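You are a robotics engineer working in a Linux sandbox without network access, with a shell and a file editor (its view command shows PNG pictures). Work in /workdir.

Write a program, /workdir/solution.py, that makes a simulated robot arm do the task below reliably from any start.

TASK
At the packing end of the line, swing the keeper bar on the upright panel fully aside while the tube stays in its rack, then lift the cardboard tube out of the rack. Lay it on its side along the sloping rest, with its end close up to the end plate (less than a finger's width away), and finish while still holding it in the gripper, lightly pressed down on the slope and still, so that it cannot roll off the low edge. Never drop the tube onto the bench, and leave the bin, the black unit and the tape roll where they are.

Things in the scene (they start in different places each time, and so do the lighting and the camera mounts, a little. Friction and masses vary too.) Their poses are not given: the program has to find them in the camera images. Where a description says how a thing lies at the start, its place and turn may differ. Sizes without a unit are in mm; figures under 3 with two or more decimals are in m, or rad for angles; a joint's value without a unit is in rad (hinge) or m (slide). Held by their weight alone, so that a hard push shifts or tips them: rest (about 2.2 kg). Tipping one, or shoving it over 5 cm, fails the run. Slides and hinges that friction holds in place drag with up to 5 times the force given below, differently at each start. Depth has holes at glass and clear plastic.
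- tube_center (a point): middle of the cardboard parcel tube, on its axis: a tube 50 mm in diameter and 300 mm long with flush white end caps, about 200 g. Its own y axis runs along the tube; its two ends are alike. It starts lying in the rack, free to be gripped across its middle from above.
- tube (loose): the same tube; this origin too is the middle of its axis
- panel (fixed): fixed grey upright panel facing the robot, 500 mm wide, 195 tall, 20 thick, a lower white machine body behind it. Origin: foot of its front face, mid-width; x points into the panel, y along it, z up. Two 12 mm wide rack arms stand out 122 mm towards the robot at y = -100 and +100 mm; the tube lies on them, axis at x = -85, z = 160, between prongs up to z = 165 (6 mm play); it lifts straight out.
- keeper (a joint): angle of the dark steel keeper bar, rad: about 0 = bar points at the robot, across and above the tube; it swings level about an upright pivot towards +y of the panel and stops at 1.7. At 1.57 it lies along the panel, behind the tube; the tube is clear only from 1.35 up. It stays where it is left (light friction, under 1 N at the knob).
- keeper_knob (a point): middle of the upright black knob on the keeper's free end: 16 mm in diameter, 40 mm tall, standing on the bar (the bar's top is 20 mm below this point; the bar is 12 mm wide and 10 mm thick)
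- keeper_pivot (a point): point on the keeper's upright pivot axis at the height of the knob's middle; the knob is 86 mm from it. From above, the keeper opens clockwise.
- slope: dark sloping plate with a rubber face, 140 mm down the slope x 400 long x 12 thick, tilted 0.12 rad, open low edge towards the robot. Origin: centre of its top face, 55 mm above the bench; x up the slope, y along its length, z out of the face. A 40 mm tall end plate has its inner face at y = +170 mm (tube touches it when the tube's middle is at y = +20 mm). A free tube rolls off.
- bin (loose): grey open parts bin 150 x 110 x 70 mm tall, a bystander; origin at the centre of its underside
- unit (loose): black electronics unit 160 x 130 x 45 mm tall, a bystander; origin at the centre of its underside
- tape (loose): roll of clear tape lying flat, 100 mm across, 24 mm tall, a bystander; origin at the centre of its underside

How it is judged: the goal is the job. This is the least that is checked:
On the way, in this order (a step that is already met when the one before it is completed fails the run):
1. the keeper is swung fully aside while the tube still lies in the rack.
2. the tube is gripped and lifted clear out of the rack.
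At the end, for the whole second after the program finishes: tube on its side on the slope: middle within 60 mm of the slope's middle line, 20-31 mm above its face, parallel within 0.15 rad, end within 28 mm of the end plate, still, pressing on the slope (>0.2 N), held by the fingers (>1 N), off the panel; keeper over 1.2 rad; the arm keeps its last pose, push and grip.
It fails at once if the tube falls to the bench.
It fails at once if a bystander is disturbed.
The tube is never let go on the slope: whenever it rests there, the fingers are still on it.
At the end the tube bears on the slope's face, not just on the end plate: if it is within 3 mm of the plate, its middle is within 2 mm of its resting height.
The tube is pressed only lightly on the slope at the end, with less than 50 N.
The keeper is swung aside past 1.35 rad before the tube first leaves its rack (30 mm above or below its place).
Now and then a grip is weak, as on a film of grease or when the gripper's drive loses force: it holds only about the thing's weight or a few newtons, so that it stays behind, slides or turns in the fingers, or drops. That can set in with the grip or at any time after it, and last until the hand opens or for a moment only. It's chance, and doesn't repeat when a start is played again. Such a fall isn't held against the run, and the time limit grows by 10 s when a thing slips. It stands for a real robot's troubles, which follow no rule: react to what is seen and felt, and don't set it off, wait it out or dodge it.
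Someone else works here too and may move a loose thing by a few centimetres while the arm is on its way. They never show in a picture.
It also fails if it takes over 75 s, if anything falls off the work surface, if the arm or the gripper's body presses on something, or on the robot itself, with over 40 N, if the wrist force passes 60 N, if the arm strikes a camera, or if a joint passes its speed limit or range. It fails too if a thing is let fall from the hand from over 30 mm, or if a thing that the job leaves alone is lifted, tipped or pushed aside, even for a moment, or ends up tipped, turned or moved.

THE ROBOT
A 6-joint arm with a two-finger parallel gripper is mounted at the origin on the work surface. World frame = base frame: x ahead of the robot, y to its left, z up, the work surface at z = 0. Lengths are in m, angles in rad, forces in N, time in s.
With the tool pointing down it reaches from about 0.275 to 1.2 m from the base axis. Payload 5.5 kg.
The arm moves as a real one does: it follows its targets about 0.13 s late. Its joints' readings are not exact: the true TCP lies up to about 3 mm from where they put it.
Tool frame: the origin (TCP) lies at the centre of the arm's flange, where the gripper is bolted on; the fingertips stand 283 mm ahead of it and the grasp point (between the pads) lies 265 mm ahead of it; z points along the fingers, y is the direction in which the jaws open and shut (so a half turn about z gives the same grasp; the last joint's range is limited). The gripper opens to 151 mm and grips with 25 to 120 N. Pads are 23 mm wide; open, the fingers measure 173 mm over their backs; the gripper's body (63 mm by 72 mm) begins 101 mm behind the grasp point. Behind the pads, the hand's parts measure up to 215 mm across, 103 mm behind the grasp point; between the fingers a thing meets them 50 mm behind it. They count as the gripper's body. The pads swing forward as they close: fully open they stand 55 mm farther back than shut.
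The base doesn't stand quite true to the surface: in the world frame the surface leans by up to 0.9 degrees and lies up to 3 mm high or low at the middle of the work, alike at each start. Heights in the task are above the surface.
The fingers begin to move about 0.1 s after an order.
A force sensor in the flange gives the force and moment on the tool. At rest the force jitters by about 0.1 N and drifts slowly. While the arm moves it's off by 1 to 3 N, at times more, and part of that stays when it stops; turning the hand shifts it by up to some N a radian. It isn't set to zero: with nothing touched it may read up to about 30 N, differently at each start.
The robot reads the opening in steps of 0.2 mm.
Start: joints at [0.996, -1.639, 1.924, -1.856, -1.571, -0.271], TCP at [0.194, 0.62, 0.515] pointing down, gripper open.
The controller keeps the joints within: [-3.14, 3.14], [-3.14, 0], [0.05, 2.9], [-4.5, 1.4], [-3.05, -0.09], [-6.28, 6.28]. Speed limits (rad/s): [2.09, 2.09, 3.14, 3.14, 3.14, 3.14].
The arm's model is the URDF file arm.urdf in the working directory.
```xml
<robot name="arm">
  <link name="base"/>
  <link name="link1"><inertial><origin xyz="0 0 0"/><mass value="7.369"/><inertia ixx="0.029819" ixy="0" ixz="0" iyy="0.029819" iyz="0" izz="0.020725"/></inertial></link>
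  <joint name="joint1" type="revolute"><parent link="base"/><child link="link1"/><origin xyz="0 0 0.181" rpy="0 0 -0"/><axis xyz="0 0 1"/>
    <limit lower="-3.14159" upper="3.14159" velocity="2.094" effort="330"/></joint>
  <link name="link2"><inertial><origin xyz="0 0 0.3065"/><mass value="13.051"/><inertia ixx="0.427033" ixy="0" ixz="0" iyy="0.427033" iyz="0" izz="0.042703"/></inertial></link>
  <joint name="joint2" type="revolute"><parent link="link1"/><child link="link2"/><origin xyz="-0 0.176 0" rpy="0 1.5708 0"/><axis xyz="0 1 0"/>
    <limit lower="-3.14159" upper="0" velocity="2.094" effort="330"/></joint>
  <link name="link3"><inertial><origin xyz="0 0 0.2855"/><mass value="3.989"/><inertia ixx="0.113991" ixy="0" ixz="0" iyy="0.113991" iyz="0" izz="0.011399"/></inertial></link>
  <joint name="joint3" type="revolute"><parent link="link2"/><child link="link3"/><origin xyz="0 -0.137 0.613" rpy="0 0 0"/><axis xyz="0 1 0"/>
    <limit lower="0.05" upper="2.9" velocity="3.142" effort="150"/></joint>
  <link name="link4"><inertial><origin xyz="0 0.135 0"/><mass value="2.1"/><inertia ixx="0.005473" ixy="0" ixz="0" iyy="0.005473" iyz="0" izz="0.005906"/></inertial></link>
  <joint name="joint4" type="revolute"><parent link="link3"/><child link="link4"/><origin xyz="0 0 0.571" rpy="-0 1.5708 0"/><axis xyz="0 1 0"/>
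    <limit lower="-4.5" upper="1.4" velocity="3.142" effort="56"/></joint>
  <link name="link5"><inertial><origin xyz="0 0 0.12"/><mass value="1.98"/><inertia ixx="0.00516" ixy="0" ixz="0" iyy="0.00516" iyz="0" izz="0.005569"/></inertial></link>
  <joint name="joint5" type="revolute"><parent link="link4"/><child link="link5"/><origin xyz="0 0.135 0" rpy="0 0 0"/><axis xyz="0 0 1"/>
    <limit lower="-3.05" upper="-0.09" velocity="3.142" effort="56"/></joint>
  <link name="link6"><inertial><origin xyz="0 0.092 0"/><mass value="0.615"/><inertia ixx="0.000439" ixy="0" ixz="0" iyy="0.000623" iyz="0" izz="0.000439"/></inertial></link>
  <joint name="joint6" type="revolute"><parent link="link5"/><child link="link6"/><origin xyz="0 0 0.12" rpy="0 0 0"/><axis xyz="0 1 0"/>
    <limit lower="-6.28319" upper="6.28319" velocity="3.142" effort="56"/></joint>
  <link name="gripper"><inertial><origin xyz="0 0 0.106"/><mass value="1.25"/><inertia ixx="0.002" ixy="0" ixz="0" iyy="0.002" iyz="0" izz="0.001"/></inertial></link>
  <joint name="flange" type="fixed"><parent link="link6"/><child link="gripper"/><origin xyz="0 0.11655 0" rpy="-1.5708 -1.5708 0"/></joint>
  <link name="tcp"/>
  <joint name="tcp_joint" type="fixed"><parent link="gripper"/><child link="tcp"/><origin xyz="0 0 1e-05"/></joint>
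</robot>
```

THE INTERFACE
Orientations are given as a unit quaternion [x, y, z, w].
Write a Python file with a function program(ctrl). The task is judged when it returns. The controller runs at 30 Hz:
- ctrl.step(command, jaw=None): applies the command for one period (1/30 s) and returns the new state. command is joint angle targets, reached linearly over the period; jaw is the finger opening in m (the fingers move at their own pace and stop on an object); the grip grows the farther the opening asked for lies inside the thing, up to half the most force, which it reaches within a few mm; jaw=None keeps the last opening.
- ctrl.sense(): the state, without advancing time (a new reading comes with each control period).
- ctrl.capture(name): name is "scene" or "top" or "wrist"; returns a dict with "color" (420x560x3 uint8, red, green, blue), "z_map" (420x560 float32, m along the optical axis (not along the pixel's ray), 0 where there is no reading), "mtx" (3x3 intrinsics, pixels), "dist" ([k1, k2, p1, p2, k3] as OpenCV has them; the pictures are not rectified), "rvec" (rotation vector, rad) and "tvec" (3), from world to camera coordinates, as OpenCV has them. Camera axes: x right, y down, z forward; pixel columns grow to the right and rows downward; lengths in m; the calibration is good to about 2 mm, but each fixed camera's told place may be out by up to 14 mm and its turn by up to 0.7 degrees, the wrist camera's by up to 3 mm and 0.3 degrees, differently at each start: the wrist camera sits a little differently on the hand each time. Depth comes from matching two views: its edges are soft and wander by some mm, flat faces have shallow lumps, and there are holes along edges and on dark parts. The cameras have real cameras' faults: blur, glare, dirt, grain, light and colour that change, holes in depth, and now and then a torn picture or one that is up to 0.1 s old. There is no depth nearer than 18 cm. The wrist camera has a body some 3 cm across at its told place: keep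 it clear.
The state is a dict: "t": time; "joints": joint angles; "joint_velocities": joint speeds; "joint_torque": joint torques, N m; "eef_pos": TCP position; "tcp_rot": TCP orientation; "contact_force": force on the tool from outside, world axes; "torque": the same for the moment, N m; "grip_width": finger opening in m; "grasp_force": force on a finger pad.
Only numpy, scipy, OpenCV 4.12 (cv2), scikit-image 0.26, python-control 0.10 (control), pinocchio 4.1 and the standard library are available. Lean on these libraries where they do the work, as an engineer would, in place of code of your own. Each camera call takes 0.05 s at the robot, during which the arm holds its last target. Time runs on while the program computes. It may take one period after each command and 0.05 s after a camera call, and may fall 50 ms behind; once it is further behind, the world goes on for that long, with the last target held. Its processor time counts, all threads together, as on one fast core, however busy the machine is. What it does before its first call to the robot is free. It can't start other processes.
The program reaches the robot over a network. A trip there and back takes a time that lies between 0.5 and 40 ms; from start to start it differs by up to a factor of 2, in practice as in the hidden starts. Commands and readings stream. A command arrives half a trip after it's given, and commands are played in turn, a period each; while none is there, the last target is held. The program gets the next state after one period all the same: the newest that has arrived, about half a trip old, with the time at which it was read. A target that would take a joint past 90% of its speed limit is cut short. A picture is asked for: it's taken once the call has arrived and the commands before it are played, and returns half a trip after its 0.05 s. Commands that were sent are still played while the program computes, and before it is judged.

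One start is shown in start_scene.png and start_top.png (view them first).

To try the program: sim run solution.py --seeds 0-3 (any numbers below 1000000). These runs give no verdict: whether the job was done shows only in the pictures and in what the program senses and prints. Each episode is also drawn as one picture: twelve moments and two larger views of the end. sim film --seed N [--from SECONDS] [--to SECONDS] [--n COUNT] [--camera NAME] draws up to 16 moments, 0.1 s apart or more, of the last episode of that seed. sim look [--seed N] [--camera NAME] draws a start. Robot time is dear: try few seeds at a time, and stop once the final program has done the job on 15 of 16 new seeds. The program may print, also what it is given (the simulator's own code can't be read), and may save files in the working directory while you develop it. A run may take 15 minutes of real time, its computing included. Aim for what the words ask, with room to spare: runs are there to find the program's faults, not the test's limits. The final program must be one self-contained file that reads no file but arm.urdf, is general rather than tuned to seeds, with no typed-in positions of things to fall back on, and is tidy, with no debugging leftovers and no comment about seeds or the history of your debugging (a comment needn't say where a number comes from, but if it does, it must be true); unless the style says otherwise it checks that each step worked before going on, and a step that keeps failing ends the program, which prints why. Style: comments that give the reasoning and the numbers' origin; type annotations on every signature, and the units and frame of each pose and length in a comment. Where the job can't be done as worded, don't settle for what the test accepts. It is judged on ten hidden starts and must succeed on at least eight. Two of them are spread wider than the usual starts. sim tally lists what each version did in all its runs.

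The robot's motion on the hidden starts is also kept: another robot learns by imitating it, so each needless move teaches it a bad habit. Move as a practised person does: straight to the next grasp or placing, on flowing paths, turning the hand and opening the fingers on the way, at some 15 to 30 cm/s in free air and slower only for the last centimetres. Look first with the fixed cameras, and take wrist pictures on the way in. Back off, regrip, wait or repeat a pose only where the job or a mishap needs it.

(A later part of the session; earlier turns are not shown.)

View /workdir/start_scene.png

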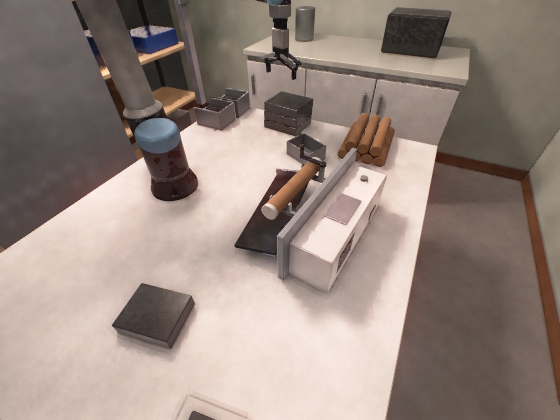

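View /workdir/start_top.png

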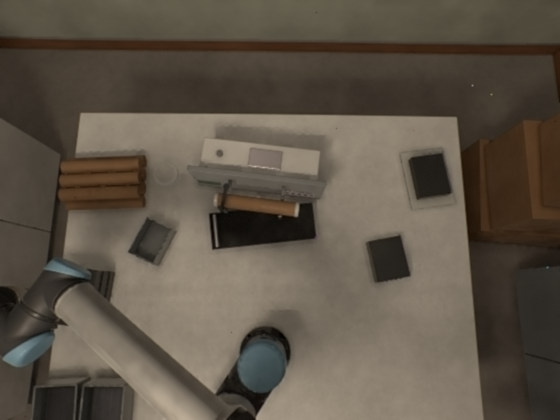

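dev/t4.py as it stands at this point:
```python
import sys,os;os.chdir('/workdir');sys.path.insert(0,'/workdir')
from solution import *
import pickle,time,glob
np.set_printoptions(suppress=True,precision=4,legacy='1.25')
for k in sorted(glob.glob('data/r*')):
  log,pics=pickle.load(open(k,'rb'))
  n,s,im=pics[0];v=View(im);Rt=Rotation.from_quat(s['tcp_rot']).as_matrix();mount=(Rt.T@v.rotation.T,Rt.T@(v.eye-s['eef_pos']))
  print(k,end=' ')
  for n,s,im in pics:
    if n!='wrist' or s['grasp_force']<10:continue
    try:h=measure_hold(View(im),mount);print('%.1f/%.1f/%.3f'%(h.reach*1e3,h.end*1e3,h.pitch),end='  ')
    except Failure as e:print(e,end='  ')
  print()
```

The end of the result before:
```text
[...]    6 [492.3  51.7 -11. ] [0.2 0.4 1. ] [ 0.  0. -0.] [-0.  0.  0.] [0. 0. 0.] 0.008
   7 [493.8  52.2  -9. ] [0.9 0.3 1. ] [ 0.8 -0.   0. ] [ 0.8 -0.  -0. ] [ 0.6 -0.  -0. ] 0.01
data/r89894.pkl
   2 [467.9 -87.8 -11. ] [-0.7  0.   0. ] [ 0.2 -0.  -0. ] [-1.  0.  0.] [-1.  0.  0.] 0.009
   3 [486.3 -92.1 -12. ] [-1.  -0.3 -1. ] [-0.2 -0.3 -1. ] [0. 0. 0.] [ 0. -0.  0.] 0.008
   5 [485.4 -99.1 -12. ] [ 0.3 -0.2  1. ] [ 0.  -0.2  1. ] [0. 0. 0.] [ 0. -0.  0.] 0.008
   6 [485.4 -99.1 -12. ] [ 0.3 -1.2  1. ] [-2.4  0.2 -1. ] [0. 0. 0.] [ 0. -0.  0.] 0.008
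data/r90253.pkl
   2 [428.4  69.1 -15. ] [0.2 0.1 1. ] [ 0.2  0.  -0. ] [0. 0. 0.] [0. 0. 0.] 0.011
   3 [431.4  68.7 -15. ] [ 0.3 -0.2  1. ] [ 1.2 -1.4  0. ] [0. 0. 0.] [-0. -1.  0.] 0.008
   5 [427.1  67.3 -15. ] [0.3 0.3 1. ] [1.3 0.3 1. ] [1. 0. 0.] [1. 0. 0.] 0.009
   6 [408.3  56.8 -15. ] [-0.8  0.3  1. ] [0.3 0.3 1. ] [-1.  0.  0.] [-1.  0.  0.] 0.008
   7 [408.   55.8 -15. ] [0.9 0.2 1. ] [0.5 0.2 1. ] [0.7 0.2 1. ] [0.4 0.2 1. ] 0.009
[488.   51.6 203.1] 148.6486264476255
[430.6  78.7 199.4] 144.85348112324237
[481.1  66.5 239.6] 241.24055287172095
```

```bash
cd /workdir; rm data/r*; (cat dev/rec.py; echo "RACK_ARM_REACH=0.15") > dev/under.py; sim run dev/under.py --seeds 34 | grep -v -e drawn -e measure_ ; sim run dev/rec.py --seeds 16,100-106 | grep -v -e drawn -e measure_ -e cpu
```

```text
seed 34: ran (12.72 s)
  peaks (forces smoothed over 0.04 s; joint_speed as a share of its limit): {'wrist_N': 10.33, 'joint_speed': 0.52}
  printed:
        plan Laying(up_slope=-0.0480, lean=0.1200, grip=0.0012, stand_off=0.0150) rel [-0.1245  0.1796]
    done: pressing with 8 N, 11 mm from the end plate
        final [ 0.0001 -0.0008  0.0005  0.     -0.     -0.    ] [-2.8941 -0.1686  8.4099] 62.76064619421959
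    rec 93921
1 run
seed 16: ran (12.85 s)
  peaks (forces smoothed over 0.04 s; joint_speed as a share of its limit): {'wrist_N': 14.62, 'joint_speed': 0.52}; upsets: ['rest was moved 20 mm at 3.7 s']
  printed:
        plan Laying(up_slope=-0.0480, lean=0.1200, grip=0.0015, stand_off=0.0064) rel [-0.1107 -0.0555]
    done: pressing with 8 N, 15 mm from the end plate
        final [-0.0005 -0.0045 -0.0006  0.0001  0.     -0.0001] [-2.3731  1.8977  8.4243] 62.764431685209274
    rec 89894
seed 100: ran (13.28 s, 0.67 s of it while the program computed)
  peaks (forces smoothed over 0.04 s; joint_speed as a share of its limit): {'wrist_N': 12.39, 'joint_speed': 0.51}
  printed:
        plan Laying(up_slope=-0.0200, lean=0.1200, grip=0.0060, stand_off=0.0000) rel [-0.1426  0.141 ]
    done: pressing with 8 N, 9 mm from the end plate
        final [-0.0001  0.0007 -0.0011 -0.0001 -0.0003  0.0001] [-3.5802  0.6509  8.3867] 62.925893515348434
    rec 91366
seed 101: ran (13.64 s, 0.7 s of it while the program computed)
  peaks (forces smoothed over 0.04 s; joint_speed as a share of its limit): {'wrist_N': 11.61, 'joint_speed': 0.51}
  printed:
        plan Laying(up_slope=0.0000, lean=0.1200, grip=0.0017, stand_off=0.0000) rel [-0.2212  0.2539]
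    done: pressing with 8 N, 10 mm from the end plate
        final [ 0.0001 -0.0001  0.0006 -0.0001 -0.0003 -0.    ] [-4.2487 -0.4132  8.1698] 62.89542406797409
    rec 66166
seed 102: ran (12.46 s, 0.11 s of it while the program computed)
  peaks (forces smoothed over 0.04 s; joint_speed as a share of its limit): {'wrist_N': 10.59, 'joint_speed': 0.5}; upsets: ['rest was moved 26 mm at 6.5 s']
  printed:
        plan Laying(up_slope=0.0000, lean=0.1200, grip=0.0009, stand_off=0.0000) rel [-0.1837 -0.0396]
    done: pressing with 8 N, 10 mm from the end plate
        final [-0.0015  0.0002  0.0002 -0.0100   -0.0001 -0.    ] [-4.0189  2.3416  8.101 ] 62.78052628040314
    rec 4220
seed 103: ran (12.61 s)
  peaks (forces smoothed over 0.04 s; joint_speed as a share of its limit): {'wrist_N': 11.61, 'joint_speed': 0.5}; upsets: ['rest was moved 18 mm at 6.5 s']
  printed:
        plan Laying(up_slope=0.0000, lean=0.1200, grip=-0.0011, stand_off=0.0000) rel [-0.2416 -0.0076]
    done: pressing with 8 N, 11 mm from the end plate
        final [ 0.0002 -0.0005 -0.0006 -0.0001 -0.     -0.0001] [-3.8141  1.0864  8.4463] 62.8669810295105
    rec 78535
seed 104: ran (12.79 s, 0.31 s of it while the program computed)
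  peaks (forces smoothed over 0.04 s; joint_speed as a share of its limit): {'wrist_N': 12.7, 'joint_speed': 0.5}
  printed:
        plan Laying(up_slope=0.0000, lean=0.1200, grip=0.0002, stand_off=0.0000) rel [-0.2171 -0.0001]
    done: pressing with 8 N, 11 mm from the end plate
        final [-0.0010  -0.0010  -0.0015 -0.0200    0.0002 -0.0001] [-3.6569  1.2548  8.3734] 62.94235557317734
    rec 74796
seed 105: ran (12.75 s, 0.34 s of it while the program computed)
  peaks (forces smoothed over 0.04 s; joint_speed as a share of its limit): {'wrist_N': 14.43, 'joint_speed': 0.5}; upsets: ['rest was moved 29 mm at 7.2 s']
  printed:
        plan Laying(up_slope=0.0000, lean=0.1200, grip=0.0005, stand_off=0.0000) rel [-0.2156  0.032 ]
    done: pressing with 8 N, 10 mm from the end plate
        final [ 0.0002 -0.0003 -0.0002  0.      0.0001 -0.0001] [-3.8343  1.0351  8.5901] 62.726982682943344
    rec 58934
seed 106: ran (12.96 s, 0.44 s of it while the program computed)
  peaks (forces smoothed over 0.04 s; joint_speed as a share of its limit): {'wrist_N': 13.0, 'joint_speed': 0.51}
  printed:
        plan Laying(up_slope=0.0000, lean=0.1200, grip=0.0004, stand_off=0.0000) rel [-0.1785  0.0094]
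    done: pressing with 8 N, 11 mm from the end plate
        final [-0.0031 -0.0012 -0.     -0.0200   -0.0001 -0.0001] [-4.2357  1.2296  8.341 ] 62.650412768125534
    rec 89534
8 run
```

```bash
cd /workdir/dev; python3 show.py 89894; python3 - <<'E'
import pickle,glob,cv2,numpy as np
ims=[]
for k in sorted(glob.glob('../data/r*')):
    log,pics=pickle.load(open(k,'rb'));im=pics[-1][2]['color'][:300,190:470,::-1]
    ims.append(cv2.putText((255*(cv2.resize(im,None,fx=2,fy=2)/255)**.7).astype('u1'),k[8:],(5,590),0,.7,(0,255,255)))
cv2.imwrite('../x.png',np.vstack([np.hstack(ims[i:i+3]) for i in (0,3,6)]))
E
```

View /workdir/x.png

View /workdir/v.png

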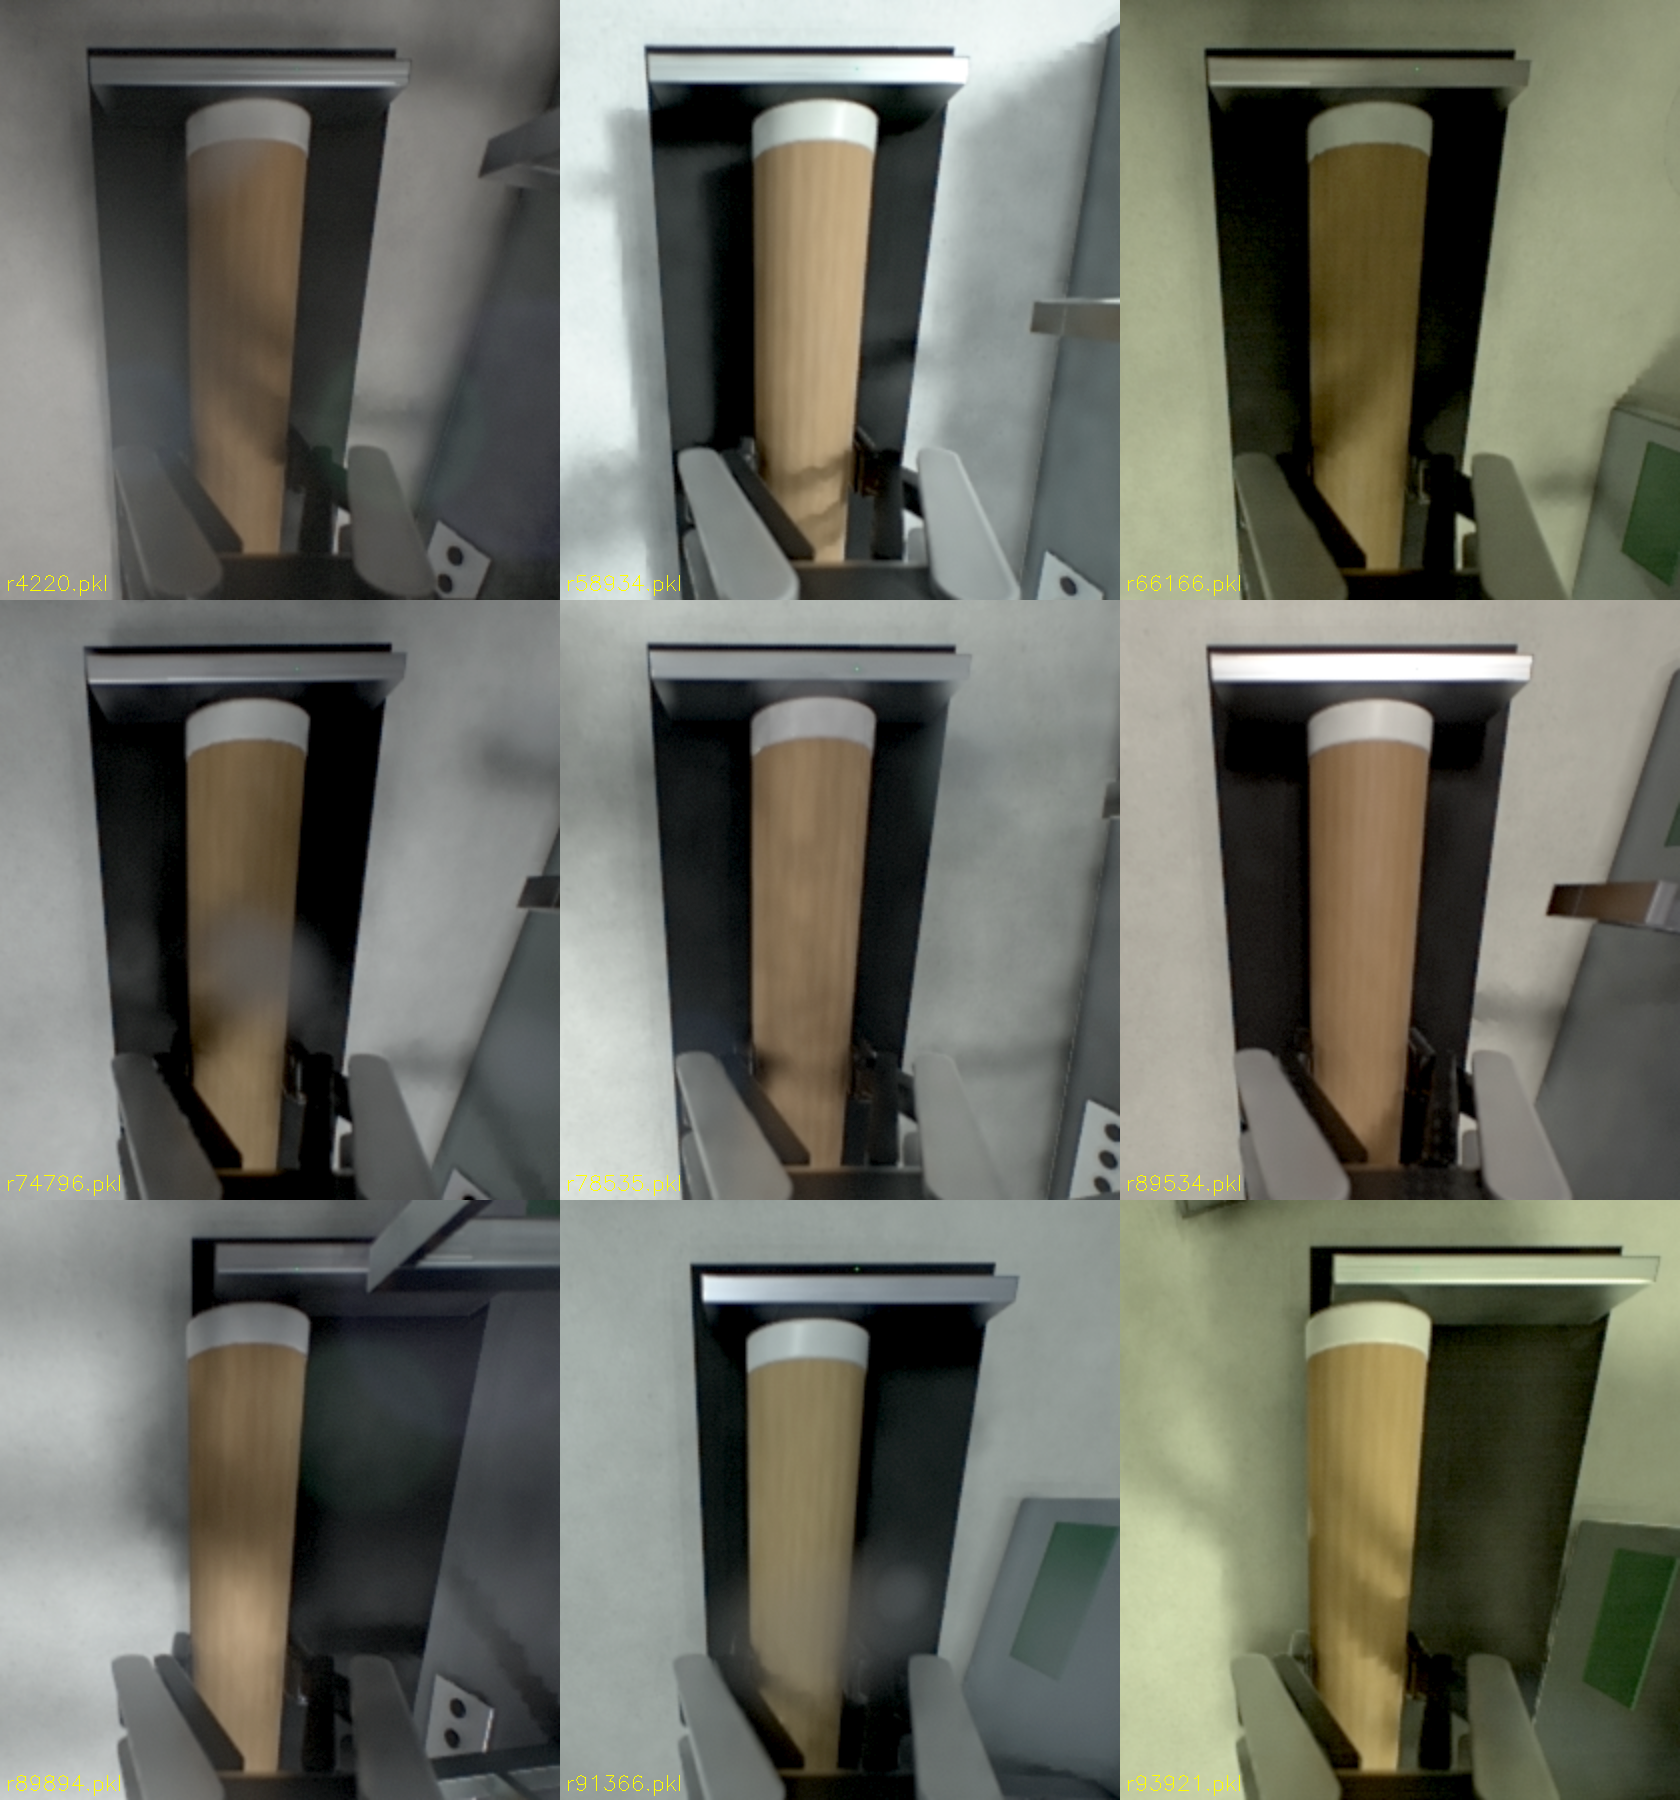

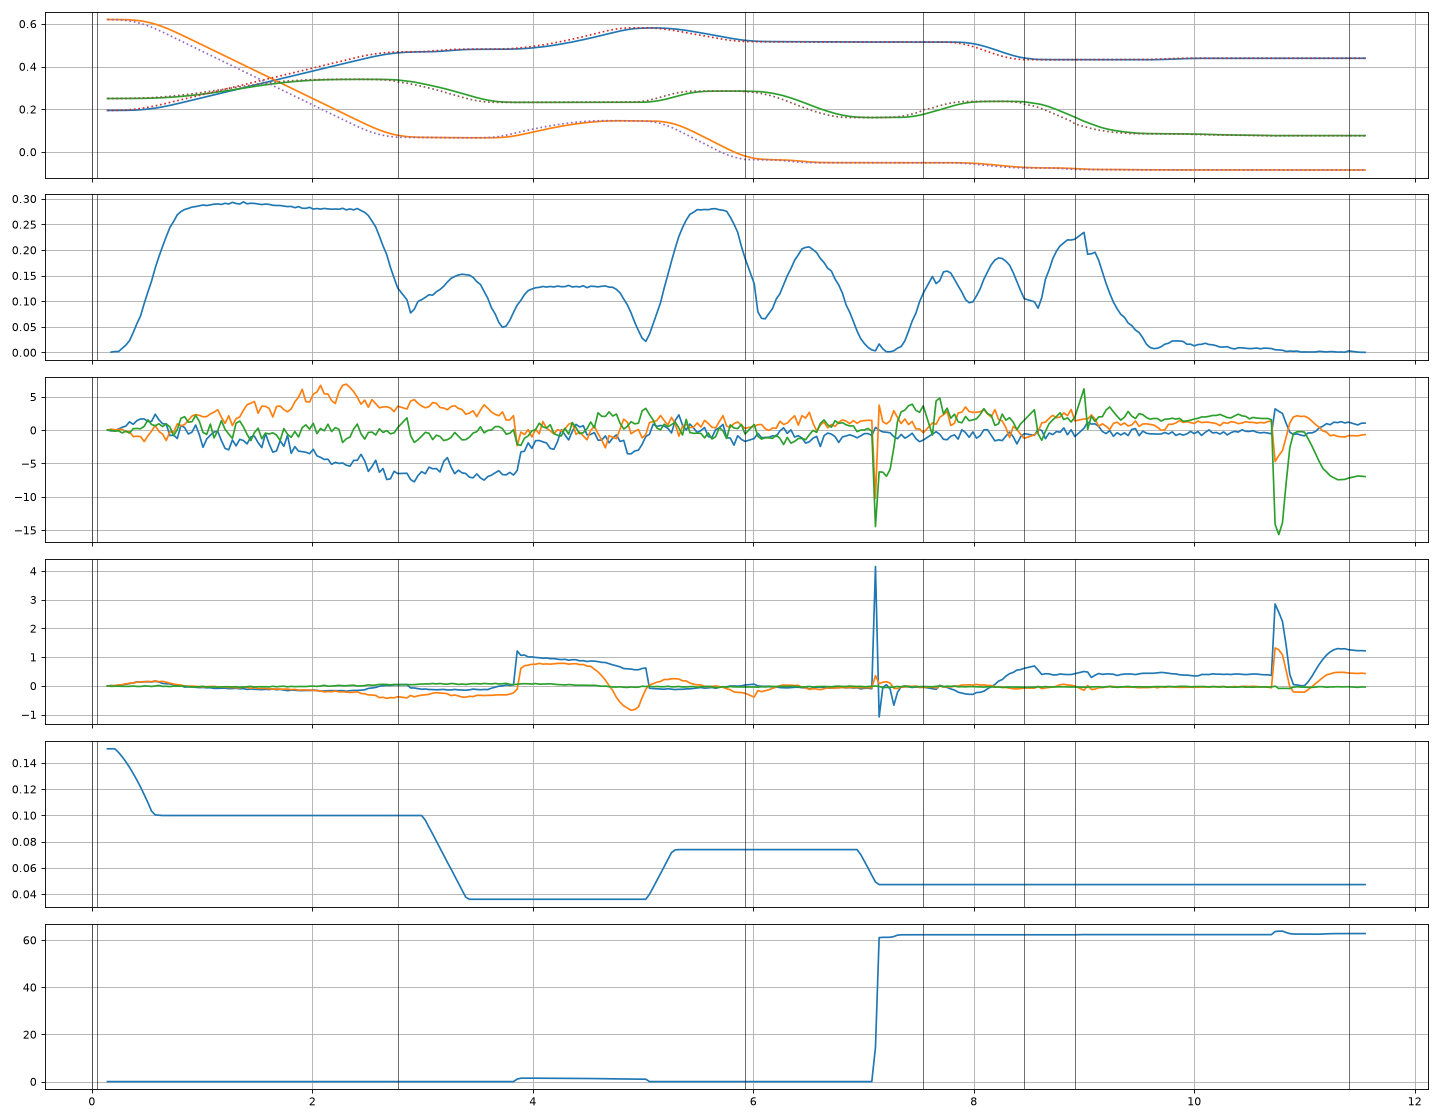

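```bash
cd /workdir/dev; python3 t4.py; python3 - <<'E'
import pickle,glob,numpy as np
for k in sorted(glob.glob('../data/r*')):
    log,pics=pickle.load(open(k,'rb'));t=np.array([s['t'] for *_,s in log]);d=np.diff(t)
    print(k,round(t[0],2),[(round(float(a),2),round(float(b),2)) for a,b in zip(t,d) if b>.11],[round(s['t'],2) for _,s,_ in pics])
E
```

```text
data/r4220.pkl 263.5/148.4/0.001  263.4/148.4/0.000  263.4/149.1/-0.001  263.3/149.5/0.009  
data/r58934.pkl 263.6/149.5/0.011  263.5/149.7/0.002  263.7/149.5/0.011  263.6/149.4/0.017  
data/r66166.pkl 263.2/148.3/-0.002  263.1/148.3/-0.005  263.2/148.3/-0.002  263.0/148.1/0.008  
data/r74796.pkl 264.2/150.0/-0.000  264.2/149.9/0.000  264.3/149.8/0.009  264.2/149.8/0.007  
data/r78535.pkl 263.9/151.2/-0.004  263.9/151.8/-0.003  263.9/151.1/0.001  263.8/150.9/0.009  
data/r89534.pkl 263.5/149.7/0.002  263.5/149.6/0.006  263.6/149.6/0.007  263.5/149.5/0.011  
data/r89894.pkl 264.1/149.2/0.001  264.0/149.1/0.009  264.1/148.5/0.006  263.9/149.1/0.005  
data/r91366.pkl 264.5/144.1/-0.000  264.3/144.0/0.000  264.4/144.0/0.008  264.3/144.0/0.010  
data/r93921.pkl 263.0/148.9/0.004  263.0/148.7/0.010  263.0/148.8/0.010  263.0/148.7/0.014  
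../data/r4220.pkl 0.25 [] [0.0, 0.05, 3.05, 6.03, 7.68, 8.61, 9.03, 11.01]
../data/r58934.pkl 0.42 [(6.02, 0.13)] [0.0, 0.23, 2.92, 6.02, 7.72, 8.83, 9.25, 11.3]
../data/r66166.pkl 0.72 [(12.07, 0.2)] [0.0, 0.53, 3.58, 6.6, 8.26, 9.78, 10.12, 12.07]
../data/r74796.pkl 0.44 [] [0.0, 0.24, 3.01, 6.07, 7.68, 8.73, 9.12, 11.33]
../data/r78535.pkl 0.13 [] [0.0, 0.05, 2.87, 5.92, 7.58, 8.72, 9.11, 11.16]
../data/r89534.pkl 0.58 [] [0.0, 0.37, 3.38, 6.5, 8.15, 9.07, 9.49, 11.51]
../data/r89894.pkl 0.14 [] [0.0, 0.05, 2.77, 5.92, 7.54, 8.46, 8.92, 11.4]
../data/r91366.pkl 0.81 [] [0.0, 0.58, 3.54, 6.59, 8.21, 9.3, 9.68, 11.83]
../data/r93921.pkl 0.13 [] [0.0, 0.05, 2.57, 5.66, 7.31, 8.53, 8.97, 11.26]
```

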